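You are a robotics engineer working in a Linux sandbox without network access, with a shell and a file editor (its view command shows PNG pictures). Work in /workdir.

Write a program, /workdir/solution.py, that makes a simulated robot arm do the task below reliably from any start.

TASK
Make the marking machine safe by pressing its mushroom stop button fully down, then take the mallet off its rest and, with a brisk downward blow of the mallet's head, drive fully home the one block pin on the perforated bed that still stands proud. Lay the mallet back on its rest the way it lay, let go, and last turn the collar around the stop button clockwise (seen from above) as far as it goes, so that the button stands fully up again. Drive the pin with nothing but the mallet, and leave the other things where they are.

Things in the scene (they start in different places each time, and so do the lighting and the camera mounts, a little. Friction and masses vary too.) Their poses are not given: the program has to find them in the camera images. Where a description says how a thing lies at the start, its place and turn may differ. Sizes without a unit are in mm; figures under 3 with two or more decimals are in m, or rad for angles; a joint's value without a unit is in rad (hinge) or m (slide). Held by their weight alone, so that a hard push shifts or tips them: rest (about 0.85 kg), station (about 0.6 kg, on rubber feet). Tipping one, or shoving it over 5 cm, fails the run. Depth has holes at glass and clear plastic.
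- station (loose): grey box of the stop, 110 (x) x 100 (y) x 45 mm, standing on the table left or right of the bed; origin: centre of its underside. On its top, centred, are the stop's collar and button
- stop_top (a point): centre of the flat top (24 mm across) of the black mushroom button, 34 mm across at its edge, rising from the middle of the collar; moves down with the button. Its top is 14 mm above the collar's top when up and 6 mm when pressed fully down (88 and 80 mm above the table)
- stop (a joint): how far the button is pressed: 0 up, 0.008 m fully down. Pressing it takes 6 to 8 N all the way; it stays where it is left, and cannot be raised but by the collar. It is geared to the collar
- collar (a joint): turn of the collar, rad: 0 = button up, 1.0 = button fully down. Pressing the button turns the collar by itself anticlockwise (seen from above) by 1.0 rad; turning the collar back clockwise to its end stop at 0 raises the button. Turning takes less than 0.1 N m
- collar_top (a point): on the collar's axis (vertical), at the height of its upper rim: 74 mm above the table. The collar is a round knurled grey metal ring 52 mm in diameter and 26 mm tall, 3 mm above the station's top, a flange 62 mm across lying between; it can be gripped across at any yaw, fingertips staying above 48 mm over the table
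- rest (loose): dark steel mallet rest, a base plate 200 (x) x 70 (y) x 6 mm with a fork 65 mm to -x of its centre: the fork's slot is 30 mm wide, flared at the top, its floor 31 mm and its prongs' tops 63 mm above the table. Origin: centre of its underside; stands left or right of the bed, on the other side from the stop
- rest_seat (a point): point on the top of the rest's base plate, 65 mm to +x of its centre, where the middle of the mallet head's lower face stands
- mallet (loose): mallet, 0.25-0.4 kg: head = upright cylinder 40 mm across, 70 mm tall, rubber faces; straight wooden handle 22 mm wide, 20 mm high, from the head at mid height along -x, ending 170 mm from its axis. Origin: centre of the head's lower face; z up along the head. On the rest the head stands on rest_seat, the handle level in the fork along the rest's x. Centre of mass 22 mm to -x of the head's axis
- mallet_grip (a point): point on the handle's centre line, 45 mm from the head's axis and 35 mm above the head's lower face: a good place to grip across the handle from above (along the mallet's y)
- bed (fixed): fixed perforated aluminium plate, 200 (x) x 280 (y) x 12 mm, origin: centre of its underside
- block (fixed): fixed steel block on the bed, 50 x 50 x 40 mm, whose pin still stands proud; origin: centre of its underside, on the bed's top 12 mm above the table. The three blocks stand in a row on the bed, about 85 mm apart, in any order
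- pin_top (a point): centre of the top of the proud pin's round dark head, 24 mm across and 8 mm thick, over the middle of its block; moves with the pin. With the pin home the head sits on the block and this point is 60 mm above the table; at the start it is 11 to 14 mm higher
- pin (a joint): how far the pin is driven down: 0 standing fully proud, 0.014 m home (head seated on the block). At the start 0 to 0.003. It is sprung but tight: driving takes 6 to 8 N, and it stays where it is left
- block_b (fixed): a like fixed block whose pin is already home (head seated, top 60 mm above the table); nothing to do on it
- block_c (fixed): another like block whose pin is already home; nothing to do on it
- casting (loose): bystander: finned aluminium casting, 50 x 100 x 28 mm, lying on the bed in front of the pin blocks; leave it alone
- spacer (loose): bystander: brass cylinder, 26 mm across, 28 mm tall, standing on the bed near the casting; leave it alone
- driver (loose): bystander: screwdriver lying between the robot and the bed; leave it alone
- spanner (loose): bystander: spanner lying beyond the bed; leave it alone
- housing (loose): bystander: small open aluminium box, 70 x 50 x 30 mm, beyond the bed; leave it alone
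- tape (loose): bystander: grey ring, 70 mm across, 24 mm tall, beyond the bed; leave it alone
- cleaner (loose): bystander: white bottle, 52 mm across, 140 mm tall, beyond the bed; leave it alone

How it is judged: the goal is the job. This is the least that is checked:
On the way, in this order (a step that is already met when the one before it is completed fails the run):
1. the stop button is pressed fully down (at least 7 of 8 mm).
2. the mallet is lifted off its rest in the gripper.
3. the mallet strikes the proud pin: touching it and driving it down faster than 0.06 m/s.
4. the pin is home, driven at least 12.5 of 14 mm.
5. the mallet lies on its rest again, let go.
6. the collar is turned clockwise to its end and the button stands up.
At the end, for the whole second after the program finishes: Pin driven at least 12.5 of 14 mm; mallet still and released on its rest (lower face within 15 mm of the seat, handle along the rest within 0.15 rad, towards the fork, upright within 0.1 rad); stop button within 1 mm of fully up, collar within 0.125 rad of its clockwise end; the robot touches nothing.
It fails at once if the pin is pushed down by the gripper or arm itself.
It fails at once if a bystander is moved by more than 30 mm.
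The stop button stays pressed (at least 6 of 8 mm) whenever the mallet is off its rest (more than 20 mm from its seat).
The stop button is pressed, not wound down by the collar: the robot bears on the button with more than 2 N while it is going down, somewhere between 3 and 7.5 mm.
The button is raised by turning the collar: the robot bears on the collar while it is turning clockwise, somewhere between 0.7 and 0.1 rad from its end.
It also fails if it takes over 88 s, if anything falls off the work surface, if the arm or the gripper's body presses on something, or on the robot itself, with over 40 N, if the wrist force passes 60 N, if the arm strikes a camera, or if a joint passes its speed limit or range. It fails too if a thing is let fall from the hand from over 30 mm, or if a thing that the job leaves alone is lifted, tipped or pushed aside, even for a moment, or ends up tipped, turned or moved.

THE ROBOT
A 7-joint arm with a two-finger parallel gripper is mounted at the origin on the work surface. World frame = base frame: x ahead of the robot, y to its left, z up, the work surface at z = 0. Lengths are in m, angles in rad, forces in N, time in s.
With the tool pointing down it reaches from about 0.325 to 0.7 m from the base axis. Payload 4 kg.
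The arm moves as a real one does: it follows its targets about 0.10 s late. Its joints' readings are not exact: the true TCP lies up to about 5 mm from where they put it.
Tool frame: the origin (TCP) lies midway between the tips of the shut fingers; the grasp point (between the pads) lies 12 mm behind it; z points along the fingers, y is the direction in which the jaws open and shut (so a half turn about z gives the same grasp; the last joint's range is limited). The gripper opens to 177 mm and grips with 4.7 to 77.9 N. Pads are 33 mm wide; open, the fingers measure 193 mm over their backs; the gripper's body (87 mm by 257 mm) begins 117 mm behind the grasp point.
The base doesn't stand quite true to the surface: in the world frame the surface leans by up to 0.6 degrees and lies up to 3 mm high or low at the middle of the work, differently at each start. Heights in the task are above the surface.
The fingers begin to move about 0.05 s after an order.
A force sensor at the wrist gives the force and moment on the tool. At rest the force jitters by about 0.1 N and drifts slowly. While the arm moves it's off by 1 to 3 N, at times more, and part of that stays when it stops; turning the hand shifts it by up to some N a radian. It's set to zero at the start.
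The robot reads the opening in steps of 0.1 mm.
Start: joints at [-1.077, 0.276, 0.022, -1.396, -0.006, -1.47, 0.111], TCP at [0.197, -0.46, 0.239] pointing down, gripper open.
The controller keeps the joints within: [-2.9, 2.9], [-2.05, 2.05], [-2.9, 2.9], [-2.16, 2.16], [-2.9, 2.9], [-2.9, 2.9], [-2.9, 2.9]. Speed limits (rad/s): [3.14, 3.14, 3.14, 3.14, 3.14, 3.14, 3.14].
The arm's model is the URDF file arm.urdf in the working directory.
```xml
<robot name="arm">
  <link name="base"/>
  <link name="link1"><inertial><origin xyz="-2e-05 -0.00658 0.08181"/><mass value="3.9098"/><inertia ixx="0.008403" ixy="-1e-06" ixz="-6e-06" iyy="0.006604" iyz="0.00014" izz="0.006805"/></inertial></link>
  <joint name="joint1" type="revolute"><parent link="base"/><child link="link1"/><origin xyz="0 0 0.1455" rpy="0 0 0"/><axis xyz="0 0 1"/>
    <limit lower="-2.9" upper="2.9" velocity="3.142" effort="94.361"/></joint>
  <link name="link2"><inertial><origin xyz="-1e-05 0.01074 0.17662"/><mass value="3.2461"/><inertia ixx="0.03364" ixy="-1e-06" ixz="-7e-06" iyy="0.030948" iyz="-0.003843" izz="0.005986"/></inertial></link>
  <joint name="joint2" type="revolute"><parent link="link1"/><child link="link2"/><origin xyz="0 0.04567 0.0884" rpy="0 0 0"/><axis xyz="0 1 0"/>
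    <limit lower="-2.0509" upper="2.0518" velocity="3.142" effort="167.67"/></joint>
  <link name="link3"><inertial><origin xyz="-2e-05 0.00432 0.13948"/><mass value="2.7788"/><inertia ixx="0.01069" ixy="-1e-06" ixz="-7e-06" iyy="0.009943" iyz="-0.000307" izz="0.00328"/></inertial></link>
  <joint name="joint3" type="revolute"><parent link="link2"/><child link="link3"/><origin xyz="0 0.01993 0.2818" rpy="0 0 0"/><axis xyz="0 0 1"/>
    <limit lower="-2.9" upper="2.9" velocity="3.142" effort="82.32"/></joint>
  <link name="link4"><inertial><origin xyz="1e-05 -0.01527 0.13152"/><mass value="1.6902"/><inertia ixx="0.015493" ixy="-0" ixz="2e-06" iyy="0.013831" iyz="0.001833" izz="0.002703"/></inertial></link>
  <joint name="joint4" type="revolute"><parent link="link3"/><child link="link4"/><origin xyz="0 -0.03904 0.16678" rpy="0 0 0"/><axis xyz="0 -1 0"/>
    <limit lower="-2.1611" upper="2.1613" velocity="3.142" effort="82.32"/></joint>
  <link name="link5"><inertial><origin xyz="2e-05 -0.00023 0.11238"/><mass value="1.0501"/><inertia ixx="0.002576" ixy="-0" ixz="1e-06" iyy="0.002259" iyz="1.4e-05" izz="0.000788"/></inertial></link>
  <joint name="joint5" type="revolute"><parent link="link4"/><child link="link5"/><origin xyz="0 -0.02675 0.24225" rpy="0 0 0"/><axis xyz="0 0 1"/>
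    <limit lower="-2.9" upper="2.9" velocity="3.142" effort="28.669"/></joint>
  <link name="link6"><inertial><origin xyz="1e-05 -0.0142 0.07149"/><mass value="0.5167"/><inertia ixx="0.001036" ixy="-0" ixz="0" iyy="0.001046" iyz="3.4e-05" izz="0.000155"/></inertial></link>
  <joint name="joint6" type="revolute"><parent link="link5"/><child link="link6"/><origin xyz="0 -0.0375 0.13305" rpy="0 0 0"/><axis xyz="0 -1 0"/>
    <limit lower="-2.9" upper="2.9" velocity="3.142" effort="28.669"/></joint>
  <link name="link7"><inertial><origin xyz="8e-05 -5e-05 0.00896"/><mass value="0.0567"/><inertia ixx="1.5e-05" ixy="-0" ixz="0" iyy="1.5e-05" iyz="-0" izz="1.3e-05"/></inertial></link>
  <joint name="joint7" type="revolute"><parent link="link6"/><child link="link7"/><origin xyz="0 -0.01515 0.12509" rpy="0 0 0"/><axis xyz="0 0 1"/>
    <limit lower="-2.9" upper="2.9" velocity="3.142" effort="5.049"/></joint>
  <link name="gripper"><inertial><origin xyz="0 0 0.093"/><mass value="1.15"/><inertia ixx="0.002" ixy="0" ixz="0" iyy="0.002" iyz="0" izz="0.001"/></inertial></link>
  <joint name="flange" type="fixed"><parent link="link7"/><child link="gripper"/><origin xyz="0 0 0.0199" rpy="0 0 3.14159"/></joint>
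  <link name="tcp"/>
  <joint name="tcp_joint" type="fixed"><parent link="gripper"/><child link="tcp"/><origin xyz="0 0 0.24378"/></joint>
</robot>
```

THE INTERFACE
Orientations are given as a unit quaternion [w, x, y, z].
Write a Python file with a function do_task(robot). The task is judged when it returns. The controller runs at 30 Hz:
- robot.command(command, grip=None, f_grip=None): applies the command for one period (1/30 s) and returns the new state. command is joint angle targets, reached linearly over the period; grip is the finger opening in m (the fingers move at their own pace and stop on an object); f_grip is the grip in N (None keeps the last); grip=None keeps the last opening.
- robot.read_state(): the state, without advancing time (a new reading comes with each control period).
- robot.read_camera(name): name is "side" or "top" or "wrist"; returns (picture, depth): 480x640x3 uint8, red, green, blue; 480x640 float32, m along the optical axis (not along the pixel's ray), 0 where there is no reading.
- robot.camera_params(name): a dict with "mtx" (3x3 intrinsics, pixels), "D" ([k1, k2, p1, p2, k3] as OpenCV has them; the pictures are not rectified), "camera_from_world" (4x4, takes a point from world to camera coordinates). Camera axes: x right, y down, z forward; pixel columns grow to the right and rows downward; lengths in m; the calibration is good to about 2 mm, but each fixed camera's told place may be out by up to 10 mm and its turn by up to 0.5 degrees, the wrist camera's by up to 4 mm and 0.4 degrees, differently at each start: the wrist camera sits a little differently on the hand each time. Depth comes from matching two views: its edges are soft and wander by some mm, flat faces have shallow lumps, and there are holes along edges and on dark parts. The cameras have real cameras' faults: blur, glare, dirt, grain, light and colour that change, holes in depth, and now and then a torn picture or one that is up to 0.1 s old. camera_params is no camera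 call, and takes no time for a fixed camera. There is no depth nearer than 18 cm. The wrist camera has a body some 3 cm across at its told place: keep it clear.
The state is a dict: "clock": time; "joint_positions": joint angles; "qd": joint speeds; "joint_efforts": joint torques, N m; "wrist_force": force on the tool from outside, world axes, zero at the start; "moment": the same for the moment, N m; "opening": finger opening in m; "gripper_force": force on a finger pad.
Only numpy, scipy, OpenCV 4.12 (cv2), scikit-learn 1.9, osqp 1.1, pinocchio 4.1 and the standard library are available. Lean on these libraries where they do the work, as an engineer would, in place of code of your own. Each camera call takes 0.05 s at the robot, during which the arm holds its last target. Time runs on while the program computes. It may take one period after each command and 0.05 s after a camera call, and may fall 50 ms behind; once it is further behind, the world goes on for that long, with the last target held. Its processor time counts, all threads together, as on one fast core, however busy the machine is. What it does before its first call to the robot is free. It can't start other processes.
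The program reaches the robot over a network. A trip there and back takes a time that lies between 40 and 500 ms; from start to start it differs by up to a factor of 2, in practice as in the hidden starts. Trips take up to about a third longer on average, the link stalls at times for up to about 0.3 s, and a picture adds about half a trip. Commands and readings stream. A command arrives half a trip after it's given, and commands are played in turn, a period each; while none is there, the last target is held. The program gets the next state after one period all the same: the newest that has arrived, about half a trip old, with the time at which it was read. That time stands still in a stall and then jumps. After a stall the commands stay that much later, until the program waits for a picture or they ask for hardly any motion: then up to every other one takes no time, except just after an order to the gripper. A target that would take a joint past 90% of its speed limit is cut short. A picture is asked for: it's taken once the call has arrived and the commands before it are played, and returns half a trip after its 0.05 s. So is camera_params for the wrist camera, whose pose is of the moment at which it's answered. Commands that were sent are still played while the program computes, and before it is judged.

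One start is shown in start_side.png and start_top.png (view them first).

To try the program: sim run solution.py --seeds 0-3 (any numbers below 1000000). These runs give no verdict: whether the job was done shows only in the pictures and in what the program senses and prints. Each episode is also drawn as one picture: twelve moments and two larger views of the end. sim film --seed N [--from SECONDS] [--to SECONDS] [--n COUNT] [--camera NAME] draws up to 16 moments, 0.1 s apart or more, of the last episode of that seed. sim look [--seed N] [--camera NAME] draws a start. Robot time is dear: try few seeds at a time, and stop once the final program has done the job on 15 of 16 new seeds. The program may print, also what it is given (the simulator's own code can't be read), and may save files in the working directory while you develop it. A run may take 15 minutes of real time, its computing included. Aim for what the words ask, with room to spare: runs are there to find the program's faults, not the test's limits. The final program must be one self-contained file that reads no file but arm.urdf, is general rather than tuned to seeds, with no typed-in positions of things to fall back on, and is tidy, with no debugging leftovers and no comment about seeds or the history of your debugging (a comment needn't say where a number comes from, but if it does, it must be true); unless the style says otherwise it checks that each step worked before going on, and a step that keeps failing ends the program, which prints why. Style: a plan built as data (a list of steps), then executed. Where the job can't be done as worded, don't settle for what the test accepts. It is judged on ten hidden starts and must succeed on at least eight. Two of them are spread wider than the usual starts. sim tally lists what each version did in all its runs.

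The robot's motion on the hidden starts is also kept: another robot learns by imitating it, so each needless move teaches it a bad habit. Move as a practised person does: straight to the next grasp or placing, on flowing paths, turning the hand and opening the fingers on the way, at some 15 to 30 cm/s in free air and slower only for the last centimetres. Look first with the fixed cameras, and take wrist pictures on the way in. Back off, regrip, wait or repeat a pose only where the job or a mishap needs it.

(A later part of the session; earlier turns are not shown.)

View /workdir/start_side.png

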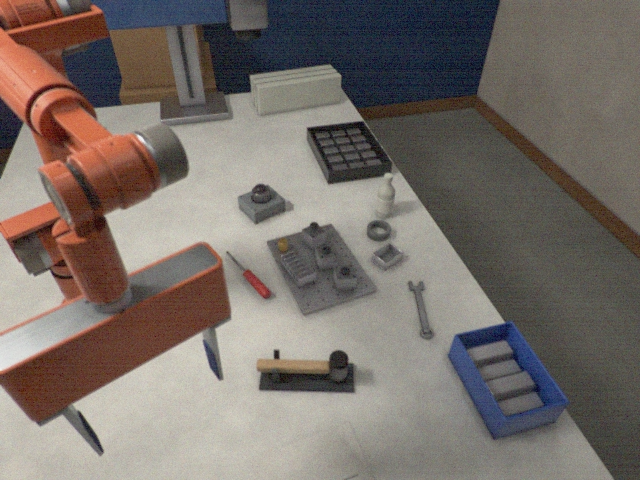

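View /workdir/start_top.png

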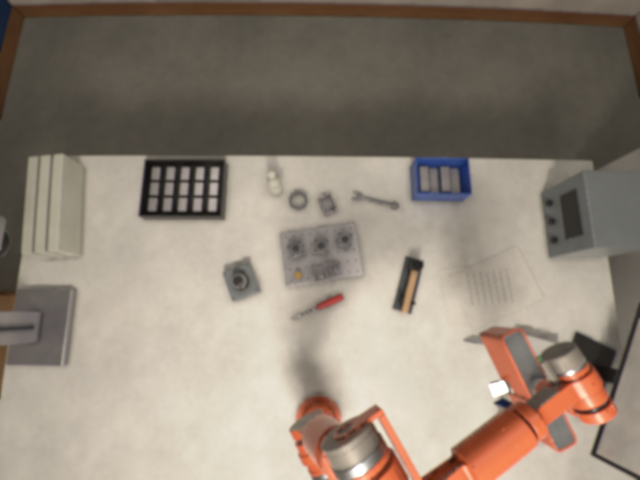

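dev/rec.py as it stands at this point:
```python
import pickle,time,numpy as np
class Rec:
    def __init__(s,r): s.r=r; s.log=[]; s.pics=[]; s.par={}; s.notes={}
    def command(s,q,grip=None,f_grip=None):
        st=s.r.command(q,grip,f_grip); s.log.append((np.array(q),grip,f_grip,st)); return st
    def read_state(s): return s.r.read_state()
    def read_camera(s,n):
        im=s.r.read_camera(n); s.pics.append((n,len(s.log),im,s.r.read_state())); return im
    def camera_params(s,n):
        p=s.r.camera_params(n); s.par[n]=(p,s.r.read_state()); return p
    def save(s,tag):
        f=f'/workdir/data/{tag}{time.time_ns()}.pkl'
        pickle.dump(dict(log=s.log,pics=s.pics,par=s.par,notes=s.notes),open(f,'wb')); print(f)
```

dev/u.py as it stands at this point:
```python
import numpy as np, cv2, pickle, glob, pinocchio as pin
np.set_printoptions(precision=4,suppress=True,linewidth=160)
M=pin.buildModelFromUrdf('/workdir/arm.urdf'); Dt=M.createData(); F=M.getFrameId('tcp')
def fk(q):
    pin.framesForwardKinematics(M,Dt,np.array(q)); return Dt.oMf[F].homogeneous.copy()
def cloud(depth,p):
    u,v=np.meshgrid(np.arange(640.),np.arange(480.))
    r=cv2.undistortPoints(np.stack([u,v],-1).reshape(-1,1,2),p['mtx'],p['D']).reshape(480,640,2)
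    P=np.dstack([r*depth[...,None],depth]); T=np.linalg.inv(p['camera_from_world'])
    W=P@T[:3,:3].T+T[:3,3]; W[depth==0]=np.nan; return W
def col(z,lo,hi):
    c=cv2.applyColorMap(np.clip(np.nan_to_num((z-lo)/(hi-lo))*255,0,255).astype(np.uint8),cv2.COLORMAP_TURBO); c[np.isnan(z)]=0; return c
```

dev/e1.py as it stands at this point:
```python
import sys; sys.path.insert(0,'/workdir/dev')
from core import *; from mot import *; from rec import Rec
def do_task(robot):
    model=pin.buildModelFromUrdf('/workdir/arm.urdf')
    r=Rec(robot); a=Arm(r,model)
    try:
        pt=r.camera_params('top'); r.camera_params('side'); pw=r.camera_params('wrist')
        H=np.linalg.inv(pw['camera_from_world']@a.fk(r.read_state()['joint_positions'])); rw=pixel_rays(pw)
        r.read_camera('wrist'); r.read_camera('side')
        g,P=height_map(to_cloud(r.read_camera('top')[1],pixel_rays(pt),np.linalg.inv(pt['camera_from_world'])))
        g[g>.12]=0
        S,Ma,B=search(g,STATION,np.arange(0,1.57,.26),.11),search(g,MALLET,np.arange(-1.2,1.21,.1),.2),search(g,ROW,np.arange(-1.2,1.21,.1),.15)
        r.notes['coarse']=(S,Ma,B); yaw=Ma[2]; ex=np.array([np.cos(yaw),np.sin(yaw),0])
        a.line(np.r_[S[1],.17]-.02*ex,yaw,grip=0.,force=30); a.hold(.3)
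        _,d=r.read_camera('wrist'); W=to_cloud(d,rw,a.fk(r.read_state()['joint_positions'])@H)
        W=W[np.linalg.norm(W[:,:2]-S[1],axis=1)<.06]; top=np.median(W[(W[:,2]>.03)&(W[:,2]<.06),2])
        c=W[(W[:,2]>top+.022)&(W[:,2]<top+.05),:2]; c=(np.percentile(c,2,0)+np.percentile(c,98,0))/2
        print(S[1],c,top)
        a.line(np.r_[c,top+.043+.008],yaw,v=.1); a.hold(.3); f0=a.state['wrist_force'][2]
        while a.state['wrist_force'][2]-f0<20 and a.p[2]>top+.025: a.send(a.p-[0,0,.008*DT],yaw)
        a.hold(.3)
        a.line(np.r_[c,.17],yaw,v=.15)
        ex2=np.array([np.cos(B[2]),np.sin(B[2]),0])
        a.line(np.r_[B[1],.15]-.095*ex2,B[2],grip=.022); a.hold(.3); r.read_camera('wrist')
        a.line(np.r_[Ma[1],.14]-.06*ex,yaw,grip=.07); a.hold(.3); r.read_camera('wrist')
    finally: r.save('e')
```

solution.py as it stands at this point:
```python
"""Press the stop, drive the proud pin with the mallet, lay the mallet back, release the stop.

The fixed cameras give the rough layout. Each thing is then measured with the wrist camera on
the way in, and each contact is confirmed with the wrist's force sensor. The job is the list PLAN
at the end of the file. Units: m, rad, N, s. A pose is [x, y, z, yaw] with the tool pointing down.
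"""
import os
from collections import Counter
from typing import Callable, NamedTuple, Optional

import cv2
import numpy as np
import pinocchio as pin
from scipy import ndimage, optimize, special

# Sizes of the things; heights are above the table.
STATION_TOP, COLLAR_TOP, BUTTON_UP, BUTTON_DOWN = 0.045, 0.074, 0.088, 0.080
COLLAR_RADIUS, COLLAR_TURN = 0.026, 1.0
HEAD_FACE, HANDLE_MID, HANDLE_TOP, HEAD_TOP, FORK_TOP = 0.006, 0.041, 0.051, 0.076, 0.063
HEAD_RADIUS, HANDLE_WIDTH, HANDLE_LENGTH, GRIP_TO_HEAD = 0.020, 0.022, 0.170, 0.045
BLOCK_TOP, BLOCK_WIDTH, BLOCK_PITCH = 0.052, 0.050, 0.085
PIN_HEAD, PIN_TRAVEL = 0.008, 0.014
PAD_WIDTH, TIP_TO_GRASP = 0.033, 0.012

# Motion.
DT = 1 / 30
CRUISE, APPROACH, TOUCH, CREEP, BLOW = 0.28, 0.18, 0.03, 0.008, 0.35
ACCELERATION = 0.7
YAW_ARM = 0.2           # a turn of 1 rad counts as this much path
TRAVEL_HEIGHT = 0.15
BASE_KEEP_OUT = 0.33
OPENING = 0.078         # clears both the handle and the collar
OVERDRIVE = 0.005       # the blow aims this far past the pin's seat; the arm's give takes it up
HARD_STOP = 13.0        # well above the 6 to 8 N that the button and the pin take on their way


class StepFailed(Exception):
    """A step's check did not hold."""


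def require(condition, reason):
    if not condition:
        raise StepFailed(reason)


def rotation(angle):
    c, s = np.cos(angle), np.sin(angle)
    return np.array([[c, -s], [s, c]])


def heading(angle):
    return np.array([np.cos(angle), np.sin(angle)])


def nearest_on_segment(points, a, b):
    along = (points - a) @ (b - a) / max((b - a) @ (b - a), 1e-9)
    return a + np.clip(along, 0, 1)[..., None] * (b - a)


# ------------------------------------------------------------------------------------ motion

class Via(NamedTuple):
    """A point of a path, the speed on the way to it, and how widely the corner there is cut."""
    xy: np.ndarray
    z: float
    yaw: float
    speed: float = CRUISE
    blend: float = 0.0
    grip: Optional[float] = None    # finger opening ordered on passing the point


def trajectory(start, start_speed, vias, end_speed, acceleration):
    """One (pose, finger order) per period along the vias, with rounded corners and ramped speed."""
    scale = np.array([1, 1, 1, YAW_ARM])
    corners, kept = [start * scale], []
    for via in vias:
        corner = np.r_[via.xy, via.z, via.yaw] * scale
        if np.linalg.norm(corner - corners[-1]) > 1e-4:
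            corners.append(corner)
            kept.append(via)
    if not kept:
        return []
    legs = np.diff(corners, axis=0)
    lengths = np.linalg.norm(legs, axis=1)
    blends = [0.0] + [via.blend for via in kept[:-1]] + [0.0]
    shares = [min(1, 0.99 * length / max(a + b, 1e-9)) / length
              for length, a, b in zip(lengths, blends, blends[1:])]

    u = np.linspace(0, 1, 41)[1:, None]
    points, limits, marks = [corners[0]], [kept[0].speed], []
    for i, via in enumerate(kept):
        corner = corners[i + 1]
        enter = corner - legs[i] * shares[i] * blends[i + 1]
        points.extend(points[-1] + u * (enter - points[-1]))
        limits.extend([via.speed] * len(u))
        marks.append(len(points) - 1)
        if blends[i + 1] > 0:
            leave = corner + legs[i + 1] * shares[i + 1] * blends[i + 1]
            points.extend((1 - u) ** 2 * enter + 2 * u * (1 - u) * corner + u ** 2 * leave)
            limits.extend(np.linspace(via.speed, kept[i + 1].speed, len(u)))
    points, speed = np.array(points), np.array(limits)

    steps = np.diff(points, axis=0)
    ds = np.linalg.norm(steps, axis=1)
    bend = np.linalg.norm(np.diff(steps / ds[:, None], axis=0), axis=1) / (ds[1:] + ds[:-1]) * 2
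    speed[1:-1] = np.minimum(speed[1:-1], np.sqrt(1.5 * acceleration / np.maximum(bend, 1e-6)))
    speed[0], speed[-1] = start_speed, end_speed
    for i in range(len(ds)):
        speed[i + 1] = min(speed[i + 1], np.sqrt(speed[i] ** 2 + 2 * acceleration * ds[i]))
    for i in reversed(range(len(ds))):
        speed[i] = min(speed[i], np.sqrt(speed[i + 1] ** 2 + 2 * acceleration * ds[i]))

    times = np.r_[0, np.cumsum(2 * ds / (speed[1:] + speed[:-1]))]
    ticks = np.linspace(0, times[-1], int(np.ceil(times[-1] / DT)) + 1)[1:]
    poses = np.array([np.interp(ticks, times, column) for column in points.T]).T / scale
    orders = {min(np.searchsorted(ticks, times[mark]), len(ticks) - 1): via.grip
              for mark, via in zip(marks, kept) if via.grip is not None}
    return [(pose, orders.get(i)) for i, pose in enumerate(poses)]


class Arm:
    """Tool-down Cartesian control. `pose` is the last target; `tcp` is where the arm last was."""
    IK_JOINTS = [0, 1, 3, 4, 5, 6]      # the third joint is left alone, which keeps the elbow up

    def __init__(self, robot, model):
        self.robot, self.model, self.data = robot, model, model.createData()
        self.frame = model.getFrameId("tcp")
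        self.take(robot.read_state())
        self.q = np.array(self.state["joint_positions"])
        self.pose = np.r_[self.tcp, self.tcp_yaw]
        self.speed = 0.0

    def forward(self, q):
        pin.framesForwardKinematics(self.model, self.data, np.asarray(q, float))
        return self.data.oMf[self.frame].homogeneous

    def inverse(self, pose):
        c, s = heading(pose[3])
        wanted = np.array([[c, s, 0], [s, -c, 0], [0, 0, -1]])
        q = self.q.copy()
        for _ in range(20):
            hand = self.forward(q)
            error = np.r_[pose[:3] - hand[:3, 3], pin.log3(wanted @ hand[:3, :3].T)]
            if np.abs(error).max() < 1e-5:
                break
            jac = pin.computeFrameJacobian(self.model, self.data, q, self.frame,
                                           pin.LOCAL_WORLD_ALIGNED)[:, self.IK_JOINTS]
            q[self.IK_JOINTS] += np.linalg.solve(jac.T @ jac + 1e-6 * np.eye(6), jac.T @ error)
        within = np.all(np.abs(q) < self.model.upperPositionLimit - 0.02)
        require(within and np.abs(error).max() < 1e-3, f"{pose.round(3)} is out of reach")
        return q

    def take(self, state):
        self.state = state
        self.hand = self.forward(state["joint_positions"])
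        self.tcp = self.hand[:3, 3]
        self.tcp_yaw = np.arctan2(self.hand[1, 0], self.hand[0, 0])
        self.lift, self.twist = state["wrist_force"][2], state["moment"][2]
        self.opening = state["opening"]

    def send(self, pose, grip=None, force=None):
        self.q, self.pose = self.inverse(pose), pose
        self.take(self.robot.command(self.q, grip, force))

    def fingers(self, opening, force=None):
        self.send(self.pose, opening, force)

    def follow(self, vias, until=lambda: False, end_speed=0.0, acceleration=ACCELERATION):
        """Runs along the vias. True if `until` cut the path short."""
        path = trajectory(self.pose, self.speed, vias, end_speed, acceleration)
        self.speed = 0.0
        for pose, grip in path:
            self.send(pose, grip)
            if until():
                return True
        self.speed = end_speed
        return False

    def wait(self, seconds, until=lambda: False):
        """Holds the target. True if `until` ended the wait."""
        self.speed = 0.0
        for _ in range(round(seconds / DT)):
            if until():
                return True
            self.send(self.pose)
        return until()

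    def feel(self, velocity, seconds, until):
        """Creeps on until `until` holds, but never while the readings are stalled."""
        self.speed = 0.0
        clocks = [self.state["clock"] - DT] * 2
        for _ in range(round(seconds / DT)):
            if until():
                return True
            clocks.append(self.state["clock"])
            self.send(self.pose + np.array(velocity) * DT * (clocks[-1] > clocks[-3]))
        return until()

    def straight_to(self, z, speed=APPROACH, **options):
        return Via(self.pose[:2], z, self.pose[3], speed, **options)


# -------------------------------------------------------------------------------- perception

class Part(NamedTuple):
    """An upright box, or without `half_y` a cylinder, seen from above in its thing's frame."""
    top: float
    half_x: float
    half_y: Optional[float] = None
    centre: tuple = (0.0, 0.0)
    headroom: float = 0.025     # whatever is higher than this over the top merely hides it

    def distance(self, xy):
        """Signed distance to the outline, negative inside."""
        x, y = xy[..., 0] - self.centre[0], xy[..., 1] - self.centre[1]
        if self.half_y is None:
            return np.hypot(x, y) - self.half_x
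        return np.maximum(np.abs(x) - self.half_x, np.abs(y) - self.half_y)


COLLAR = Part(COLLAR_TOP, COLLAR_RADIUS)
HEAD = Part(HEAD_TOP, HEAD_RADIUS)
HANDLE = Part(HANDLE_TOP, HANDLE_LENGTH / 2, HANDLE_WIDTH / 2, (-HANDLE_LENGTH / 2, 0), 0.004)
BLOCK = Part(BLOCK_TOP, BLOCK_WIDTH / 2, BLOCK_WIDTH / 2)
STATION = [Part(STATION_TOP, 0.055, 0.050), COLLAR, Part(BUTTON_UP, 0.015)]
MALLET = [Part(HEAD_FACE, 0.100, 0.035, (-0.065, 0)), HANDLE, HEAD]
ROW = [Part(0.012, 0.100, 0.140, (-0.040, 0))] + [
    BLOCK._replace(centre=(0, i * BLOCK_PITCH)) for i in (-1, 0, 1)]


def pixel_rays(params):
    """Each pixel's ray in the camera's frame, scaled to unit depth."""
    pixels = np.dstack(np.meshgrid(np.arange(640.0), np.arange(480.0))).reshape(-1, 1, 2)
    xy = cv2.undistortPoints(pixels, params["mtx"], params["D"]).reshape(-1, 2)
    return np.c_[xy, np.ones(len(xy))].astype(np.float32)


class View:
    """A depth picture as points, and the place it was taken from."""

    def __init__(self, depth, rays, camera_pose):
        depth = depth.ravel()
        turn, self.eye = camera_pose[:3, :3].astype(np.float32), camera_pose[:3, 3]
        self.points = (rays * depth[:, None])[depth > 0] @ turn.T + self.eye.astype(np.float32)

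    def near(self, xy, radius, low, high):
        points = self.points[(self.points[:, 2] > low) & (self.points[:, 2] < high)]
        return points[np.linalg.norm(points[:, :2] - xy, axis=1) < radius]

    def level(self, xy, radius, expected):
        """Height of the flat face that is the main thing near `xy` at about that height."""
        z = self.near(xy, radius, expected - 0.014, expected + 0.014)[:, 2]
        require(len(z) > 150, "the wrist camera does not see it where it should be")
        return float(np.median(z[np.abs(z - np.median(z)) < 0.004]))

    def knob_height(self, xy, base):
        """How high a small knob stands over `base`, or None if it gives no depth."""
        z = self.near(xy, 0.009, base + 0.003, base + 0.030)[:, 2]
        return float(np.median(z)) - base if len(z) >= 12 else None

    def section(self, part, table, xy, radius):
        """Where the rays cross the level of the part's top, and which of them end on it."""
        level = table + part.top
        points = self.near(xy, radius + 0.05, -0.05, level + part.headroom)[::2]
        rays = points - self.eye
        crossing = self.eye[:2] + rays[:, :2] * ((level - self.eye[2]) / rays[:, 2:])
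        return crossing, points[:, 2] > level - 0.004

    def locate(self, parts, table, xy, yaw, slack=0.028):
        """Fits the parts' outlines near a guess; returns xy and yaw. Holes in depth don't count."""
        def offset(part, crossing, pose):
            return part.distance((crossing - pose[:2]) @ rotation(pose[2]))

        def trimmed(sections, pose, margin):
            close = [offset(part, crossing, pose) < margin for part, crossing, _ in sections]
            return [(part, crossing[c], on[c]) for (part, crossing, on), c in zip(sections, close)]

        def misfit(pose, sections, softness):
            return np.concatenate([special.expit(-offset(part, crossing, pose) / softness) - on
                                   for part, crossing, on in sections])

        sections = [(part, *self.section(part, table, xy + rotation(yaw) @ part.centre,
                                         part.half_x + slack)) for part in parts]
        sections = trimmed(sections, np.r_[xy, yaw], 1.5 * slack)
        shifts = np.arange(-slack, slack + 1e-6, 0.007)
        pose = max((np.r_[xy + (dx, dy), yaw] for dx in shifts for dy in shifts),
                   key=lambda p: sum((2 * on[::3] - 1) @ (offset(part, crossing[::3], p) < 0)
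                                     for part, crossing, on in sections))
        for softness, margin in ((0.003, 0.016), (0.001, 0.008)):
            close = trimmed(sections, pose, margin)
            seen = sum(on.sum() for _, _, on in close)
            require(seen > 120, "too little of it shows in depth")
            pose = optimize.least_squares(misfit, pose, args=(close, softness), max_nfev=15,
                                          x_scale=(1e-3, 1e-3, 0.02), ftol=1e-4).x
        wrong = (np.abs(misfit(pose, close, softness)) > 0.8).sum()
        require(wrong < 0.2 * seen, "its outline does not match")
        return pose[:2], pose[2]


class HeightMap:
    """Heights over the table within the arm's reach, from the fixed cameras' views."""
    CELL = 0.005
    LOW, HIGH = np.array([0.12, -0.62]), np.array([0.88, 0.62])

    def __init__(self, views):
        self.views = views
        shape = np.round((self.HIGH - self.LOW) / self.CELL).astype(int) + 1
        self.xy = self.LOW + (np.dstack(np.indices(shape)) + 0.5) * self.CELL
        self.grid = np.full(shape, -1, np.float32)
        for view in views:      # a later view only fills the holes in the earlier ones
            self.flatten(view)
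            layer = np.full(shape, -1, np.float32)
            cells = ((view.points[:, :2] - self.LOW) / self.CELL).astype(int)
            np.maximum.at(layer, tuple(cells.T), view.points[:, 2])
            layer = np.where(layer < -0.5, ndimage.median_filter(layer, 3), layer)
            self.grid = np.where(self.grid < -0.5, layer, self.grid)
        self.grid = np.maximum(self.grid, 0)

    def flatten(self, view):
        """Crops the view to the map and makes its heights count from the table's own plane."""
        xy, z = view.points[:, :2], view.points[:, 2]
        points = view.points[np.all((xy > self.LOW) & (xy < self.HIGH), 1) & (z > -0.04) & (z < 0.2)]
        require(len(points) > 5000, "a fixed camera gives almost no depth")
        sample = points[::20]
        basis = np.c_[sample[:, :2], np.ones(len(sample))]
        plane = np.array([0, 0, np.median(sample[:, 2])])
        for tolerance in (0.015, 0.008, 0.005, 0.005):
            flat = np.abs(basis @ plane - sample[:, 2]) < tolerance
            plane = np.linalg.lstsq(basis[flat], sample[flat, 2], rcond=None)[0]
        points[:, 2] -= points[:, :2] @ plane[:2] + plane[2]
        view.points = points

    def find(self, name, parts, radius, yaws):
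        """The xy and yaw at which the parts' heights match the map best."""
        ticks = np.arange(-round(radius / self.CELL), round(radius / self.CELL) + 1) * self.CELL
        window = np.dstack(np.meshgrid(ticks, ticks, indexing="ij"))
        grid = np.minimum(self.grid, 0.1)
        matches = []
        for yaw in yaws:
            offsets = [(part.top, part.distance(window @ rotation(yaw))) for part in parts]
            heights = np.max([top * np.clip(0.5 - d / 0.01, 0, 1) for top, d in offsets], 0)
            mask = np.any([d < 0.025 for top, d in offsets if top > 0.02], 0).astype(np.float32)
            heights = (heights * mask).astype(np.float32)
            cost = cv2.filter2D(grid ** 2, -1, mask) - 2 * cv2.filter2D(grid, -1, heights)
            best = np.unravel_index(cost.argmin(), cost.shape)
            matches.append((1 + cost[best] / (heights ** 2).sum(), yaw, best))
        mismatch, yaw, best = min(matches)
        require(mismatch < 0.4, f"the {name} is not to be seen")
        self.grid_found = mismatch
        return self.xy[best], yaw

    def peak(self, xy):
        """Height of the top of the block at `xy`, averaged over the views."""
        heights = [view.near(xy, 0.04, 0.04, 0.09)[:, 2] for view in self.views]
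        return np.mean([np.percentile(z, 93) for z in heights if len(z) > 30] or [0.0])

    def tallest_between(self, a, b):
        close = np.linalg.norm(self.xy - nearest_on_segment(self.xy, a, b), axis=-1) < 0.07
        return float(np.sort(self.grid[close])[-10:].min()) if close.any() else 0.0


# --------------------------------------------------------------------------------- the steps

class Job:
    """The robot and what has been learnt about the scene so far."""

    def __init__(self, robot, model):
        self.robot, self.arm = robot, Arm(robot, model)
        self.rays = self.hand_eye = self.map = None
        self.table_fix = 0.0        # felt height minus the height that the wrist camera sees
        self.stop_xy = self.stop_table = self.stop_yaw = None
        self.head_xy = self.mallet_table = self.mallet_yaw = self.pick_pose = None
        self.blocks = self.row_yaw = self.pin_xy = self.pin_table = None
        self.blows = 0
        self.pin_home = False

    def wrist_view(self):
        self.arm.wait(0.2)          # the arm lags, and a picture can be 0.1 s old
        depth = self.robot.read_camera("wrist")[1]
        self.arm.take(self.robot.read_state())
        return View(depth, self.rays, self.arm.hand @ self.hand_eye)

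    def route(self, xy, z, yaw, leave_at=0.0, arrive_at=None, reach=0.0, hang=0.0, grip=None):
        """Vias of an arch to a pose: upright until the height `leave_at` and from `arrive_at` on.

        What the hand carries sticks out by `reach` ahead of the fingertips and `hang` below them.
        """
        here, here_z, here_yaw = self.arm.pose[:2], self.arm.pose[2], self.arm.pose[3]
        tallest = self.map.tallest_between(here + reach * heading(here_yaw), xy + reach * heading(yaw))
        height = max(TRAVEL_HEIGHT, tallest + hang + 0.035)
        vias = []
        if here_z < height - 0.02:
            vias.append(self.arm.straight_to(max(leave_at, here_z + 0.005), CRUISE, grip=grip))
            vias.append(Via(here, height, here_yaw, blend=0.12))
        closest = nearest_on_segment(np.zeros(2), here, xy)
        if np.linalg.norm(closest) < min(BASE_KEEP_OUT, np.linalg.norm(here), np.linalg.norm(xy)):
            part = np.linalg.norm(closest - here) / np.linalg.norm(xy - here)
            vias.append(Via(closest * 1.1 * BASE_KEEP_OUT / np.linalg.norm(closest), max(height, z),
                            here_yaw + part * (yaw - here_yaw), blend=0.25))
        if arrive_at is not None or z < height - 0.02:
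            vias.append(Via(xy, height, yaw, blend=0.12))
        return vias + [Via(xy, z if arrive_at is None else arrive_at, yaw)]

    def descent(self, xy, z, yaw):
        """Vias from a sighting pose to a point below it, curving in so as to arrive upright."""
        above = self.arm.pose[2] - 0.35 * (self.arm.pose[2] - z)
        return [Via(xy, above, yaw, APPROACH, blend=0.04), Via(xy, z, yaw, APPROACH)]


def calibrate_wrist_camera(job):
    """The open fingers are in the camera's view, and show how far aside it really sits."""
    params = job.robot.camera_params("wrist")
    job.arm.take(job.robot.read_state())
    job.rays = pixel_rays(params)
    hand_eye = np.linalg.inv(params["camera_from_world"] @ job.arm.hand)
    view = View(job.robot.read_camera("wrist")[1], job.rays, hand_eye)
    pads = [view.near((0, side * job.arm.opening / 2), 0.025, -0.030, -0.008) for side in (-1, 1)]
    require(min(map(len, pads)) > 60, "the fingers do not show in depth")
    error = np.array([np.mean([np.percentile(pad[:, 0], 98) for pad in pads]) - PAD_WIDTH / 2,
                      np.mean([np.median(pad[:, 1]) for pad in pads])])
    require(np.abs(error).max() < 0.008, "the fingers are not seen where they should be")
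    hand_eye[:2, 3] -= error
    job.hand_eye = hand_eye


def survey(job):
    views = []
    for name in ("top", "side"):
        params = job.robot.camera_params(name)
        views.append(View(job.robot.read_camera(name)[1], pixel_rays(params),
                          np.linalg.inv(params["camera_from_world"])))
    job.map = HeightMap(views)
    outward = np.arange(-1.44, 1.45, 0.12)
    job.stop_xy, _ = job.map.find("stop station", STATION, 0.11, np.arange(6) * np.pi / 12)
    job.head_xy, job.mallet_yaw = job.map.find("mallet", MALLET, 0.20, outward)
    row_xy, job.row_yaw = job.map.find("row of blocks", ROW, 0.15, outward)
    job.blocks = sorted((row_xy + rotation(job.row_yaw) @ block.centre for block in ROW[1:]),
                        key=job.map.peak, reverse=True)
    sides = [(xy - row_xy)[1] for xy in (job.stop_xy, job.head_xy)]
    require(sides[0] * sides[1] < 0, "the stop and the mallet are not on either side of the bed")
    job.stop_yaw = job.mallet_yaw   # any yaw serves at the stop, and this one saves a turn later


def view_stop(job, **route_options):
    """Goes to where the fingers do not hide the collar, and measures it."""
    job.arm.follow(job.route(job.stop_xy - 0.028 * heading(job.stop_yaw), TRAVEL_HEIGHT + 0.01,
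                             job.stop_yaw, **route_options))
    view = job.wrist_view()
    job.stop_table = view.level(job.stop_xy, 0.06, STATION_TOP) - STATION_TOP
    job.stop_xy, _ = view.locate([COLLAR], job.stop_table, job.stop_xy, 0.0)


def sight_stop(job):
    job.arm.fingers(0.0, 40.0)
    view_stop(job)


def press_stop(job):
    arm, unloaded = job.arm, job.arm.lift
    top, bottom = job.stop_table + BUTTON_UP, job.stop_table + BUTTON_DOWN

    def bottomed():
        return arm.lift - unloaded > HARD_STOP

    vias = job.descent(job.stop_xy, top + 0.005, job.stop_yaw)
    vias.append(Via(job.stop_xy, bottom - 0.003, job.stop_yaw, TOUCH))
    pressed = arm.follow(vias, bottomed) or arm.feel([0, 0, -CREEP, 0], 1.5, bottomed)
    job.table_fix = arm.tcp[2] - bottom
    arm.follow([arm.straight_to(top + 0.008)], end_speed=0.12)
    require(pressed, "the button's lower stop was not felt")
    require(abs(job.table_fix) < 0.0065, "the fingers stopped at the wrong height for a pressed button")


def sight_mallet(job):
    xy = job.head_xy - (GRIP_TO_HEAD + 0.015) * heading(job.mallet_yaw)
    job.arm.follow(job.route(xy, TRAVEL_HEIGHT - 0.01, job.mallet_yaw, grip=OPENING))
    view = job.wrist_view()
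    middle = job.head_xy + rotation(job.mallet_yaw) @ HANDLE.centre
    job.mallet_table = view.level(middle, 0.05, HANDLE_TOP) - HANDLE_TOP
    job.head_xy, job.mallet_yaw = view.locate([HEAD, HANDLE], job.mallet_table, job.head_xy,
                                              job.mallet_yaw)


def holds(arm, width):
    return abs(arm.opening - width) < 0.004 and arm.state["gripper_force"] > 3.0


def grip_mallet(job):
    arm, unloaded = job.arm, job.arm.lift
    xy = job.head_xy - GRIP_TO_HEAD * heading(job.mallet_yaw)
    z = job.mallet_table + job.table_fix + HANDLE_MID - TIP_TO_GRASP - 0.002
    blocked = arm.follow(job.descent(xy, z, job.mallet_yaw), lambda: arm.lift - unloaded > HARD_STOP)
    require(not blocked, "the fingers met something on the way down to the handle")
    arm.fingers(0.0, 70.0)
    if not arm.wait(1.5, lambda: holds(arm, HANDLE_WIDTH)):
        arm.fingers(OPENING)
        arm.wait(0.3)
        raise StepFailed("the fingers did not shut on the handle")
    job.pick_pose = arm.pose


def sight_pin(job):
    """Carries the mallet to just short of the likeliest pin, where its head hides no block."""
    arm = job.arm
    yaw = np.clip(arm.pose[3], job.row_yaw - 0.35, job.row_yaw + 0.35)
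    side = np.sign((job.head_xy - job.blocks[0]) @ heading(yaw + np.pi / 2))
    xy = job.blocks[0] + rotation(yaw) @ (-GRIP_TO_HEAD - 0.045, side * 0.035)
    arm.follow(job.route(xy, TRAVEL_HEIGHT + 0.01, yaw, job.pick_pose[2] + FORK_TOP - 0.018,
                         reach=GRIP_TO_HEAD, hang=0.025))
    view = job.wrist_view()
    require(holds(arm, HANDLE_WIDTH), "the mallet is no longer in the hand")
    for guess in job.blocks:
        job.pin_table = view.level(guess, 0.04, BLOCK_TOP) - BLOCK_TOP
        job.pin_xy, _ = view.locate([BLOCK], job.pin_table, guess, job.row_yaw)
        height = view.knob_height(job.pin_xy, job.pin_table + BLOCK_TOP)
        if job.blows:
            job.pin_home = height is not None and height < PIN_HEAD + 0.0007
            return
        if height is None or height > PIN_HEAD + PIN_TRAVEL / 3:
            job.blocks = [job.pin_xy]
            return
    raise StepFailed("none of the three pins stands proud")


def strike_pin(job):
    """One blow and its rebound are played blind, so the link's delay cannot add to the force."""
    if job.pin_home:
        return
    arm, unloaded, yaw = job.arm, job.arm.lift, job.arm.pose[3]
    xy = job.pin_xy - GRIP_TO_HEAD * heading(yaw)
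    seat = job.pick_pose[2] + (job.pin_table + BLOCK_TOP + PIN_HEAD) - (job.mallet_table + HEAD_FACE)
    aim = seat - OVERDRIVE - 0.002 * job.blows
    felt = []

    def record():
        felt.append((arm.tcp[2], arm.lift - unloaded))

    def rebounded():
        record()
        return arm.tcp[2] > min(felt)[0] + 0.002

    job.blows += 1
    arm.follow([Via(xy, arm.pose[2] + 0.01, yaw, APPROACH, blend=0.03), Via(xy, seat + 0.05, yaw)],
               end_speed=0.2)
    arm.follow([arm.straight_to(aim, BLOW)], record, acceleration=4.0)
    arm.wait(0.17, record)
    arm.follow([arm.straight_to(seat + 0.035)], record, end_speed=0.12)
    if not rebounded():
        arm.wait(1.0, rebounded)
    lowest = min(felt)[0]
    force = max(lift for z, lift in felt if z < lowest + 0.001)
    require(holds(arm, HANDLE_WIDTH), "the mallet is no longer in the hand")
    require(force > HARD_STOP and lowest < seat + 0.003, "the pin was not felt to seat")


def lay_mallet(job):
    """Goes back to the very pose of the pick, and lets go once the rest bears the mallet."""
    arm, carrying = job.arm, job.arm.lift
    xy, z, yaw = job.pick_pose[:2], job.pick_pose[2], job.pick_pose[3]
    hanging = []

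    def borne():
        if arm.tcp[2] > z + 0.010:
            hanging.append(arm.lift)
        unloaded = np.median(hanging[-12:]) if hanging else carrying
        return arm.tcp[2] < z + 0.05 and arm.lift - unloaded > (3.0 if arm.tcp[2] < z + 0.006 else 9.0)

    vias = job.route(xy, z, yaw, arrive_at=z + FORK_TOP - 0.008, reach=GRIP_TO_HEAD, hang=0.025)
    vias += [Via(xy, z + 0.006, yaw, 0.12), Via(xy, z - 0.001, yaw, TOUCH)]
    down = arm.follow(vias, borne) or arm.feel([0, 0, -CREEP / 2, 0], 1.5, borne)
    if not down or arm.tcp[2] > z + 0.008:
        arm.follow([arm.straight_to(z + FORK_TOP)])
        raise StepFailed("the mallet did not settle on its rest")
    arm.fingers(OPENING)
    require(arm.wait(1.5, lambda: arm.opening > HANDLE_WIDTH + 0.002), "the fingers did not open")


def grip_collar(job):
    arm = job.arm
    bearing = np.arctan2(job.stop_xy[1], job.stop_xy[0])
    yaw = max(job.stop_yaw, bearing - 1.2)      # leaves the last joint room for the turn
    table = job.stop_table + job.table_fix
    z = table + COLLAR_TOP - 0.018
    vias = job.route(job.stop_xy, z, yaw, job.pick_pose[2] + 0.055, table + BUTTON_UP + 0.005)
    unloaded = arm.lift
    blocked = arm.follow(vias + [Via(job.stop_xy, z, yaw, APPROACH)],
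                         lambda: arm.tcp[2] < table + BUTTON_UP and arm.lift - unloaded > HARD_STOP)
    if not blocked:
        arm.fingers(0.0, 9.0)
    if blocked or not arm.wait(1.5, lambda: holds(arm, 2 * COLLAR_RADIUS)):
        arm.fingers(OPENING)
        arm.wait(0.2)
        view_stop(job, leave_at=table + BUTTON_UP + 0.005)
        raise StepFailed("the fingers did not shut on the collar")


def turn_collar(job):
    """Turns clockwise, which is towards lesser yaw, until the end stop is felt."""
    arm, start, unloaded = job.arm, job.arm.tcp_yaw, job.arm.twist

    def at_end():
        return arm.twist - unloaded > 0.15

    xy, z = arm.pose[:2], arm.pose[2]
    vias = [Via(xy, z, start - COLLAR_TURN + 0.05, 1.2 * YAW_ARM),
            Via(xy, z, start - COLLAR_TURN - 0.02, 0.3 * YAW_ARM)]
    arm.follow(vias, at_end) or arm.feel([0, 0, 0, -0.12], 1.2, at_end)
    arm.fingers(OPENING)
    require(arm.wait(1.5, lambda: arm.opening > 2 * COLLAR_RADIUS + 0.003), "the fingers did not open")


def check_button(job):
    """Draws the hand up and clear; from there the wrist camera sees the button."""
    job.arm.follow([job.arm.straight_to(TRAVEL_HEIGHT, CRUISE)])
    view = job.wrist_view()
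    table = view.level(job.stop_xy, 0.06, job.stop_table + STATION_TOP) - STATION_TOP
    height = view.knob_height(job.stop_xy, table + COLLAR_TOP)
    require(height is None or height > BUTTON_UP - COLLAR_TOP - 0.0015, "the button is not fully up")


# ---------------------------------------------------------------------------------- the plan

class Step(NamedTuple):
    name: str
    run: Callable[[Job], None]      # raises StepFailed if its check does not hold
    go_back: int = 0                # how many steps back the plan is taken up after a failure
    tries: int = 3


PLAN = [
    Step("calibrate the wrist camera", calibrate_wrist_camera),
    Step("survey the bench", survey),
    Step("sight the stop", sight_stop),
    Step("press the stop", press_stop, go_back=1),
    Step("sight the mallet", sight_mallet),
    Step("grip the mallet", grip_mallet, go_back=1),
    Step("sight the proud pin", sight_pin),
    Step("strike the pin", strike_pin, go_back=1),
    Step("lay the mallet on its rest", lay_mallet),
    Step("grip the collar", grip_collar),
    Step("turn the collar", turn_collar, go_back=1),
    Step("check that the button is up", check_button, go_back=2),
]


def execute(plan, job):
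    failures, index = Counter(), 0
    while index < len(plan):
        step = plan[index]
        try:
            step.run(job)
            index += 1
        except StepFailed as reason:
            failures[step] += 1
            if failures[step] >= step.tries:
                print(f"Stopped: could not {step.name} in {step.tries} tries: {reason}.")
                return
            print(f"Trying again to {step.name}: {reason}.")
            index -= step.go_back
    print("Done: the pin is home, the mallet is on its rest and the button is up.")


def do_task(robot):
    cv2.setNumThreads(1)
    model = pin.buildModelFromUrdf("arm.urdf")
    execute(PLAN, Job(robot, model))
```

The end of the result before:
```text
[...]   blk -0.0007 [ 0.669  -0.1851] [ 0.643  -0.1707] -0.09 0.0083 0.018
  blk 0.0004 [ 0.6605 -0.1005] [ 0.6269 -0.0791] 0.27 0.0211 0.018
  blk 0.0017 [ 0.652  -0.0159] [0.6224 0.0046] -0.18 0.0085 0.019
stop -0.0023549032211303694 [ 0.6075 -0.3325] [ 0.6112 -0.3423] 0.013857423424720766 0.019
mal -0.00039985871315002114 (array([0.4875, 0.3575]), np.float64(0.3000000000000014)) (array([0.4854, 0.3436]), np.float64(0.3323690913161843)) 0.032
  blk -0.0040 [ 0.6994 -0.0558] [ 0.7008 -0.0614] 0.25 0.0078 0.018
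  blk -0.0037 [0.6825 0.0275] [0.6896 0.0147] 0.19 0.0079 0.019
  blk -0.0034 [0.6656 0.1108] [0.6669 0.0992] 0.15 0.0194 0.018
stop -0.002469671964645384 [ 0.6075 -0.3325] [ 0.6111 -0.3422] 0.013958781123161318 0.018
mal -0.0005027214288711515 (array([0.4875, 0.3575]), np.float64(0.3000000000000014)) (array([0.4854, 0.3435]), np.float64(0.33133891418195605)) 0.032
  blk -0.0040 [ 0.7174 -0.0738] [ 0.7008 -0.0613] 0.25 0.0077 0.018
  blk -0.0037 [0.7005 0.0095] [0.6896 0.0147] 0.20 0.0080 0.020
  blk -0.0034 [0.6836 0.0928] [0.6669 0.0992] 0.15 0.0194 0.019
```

```bash
cd /workdir; python3 - <<'E'
s=open('solution.py').read()
s=s.replace("""        self.grid_found = mismatch
        return self.xy[best], yaw
""","""        for part in parts:
            self.unclaimed[part.distance((self.xy - self.xy[best]) @ rotation(yaw)) < 0.015] = 0
        return self.xy[best], yaw
""")
s=s.replace("""        grid = np.minimum(self.grid, 0.1)
        matches = []""","""        grid, matches = self.unclaimed, []""")
s=s.replace("""        self.grid = np.maximum(self.grid, 0)
""","""        self.grid = np.maximum(self.grid, 0)
        self.unclaimed = np.minimum(self.grid, 0.1)
""")
s=s.replace('''match the map best."""''','''best match what no earlier find has claimed."""''').replace("at which the parts' heights best","at which the parts' heights best")
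s=s.replace("mismatch < 0.4","mismatch < 0.55")
a='''    job.head_xy, job.mallet_yaw = job.map.find("mallet", MALLET, 0.20, outward)
'''
b='''    row_xy, job.row_yaw = job.map.find("row of blocks", ROW, 0.15, outward)
'''
s=s.replace(a+b,b+a)
open('solution.py','w').write(s)
E
cat > dev/w.py <<'E'
import sys; sys.path.insert(0,'/workdir/dev'); sys.path.insert(0,'/workdir')
import numpy as np, solution as S
from rec import Rec
def do_task(robot):
    r=Rec(robot); r.notes['marks']=[]
    def wrap(st):
        def run(j):
            i=len(r.log)
            try: st.run(j)
            finally:
                r.notes['marks'].append((st.name,i,len(r.log),{k:v for k,v in vars(j).items() if k not in('robot','arm','rays','map')}))
        return st._replace(run=run)
    S.PLAN[:]=[wrap(s) for s in S.PLAN]
    try: S.do_task(r)
    finally: r.save('w')
E
cat > dev/show.py <<'E'
from u import *
import sys
d=pickle.load(open(sys.argv[1],'rb'))
for name,i0,i1,j in d['notes']['marks']:
    print('==',name,i0,i1, 'fix %.4f'%j['table_fix'])
    if not any(k in name for k in sys.argv[2].split(',')): continue
    for i in range(max(i0,i1-int(sys.argv[3])),min(i1+10,len(d['log']))):
        q,g,fg,st=d['log'][i]; a,b=fk(q),fk(st['joint_positions'])
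        print(i,'%.3f'%st['clock'],(a[:3,3]*1000).round(1),'%.3f'%np.arctan2(a[1,0],a[0,0]),(b[:3,3]*1000).round(1),'%.3f'%np.arctan2(b[1,0],b[0,0]),st['wrist_force'].round(1),st['moment'].round(2),'%.1f %.0f'%(st['opening']*1000,st['gripper_force']),g if g is not None else '')
E
sim run dev/w.py --seeds 1-2
```

```text
seed 1: ran (26.13 s, 0.43 s of it while the program computed)
  peaks (forces smoothed over 0.04 s; joint_speed as a share of its limit): {'wrist_N': 23.88, 'joint_speed': 0.37}
  printed:
    Done: the pin is home, the mallet is on its rest and the button is up.
    /workdir/data/w1799222095796368428.pkl
seed 2: ran (25.52 s, 0.34 s of it while the program computed)
  peaks (forces smoothed over 0.04 s; joint_speed as a share of its limit): {'wrist_N': 23.2, 'joint_speed': 0.38}
  printed:
    Done: the pin is home, the mallet is on its rest and the button is up.
    /workdir/data/w1799222096194257036.pkl
seed 1 drawn, picture: /workdir/pics/film_24_1.png
seed 2 drawn, picture: /workdir/pics/film_24_2.png
2 run
```

View /workdir/pics/film_24_1.png

```bash
cd /workdir/dev; python3 show.py ../data/w1799222095796368428.pkl press,strike,lay,turn,"grip the" 34
```

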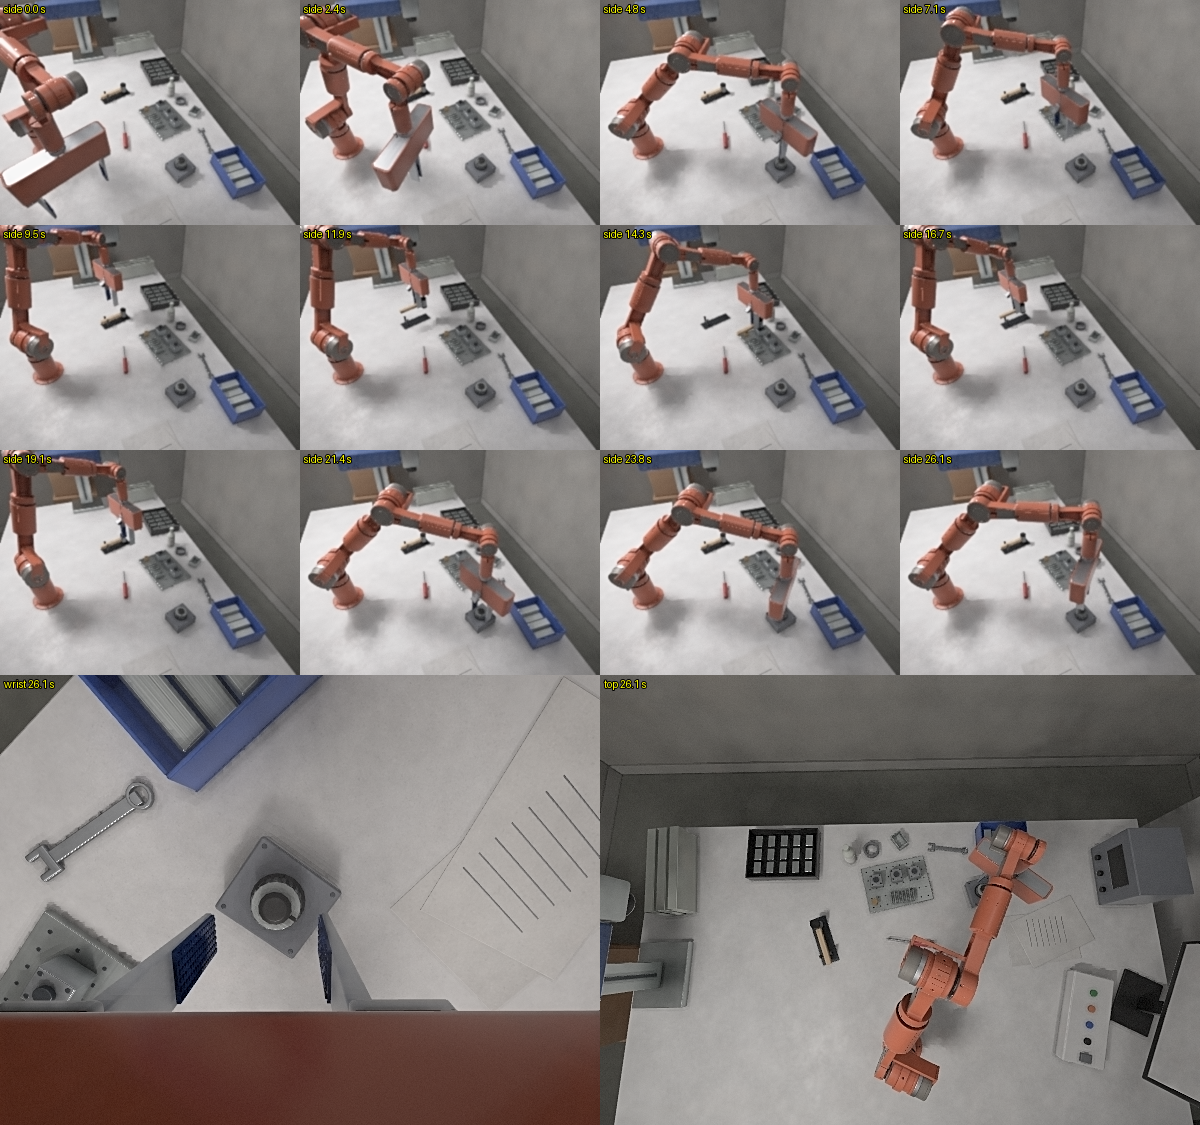

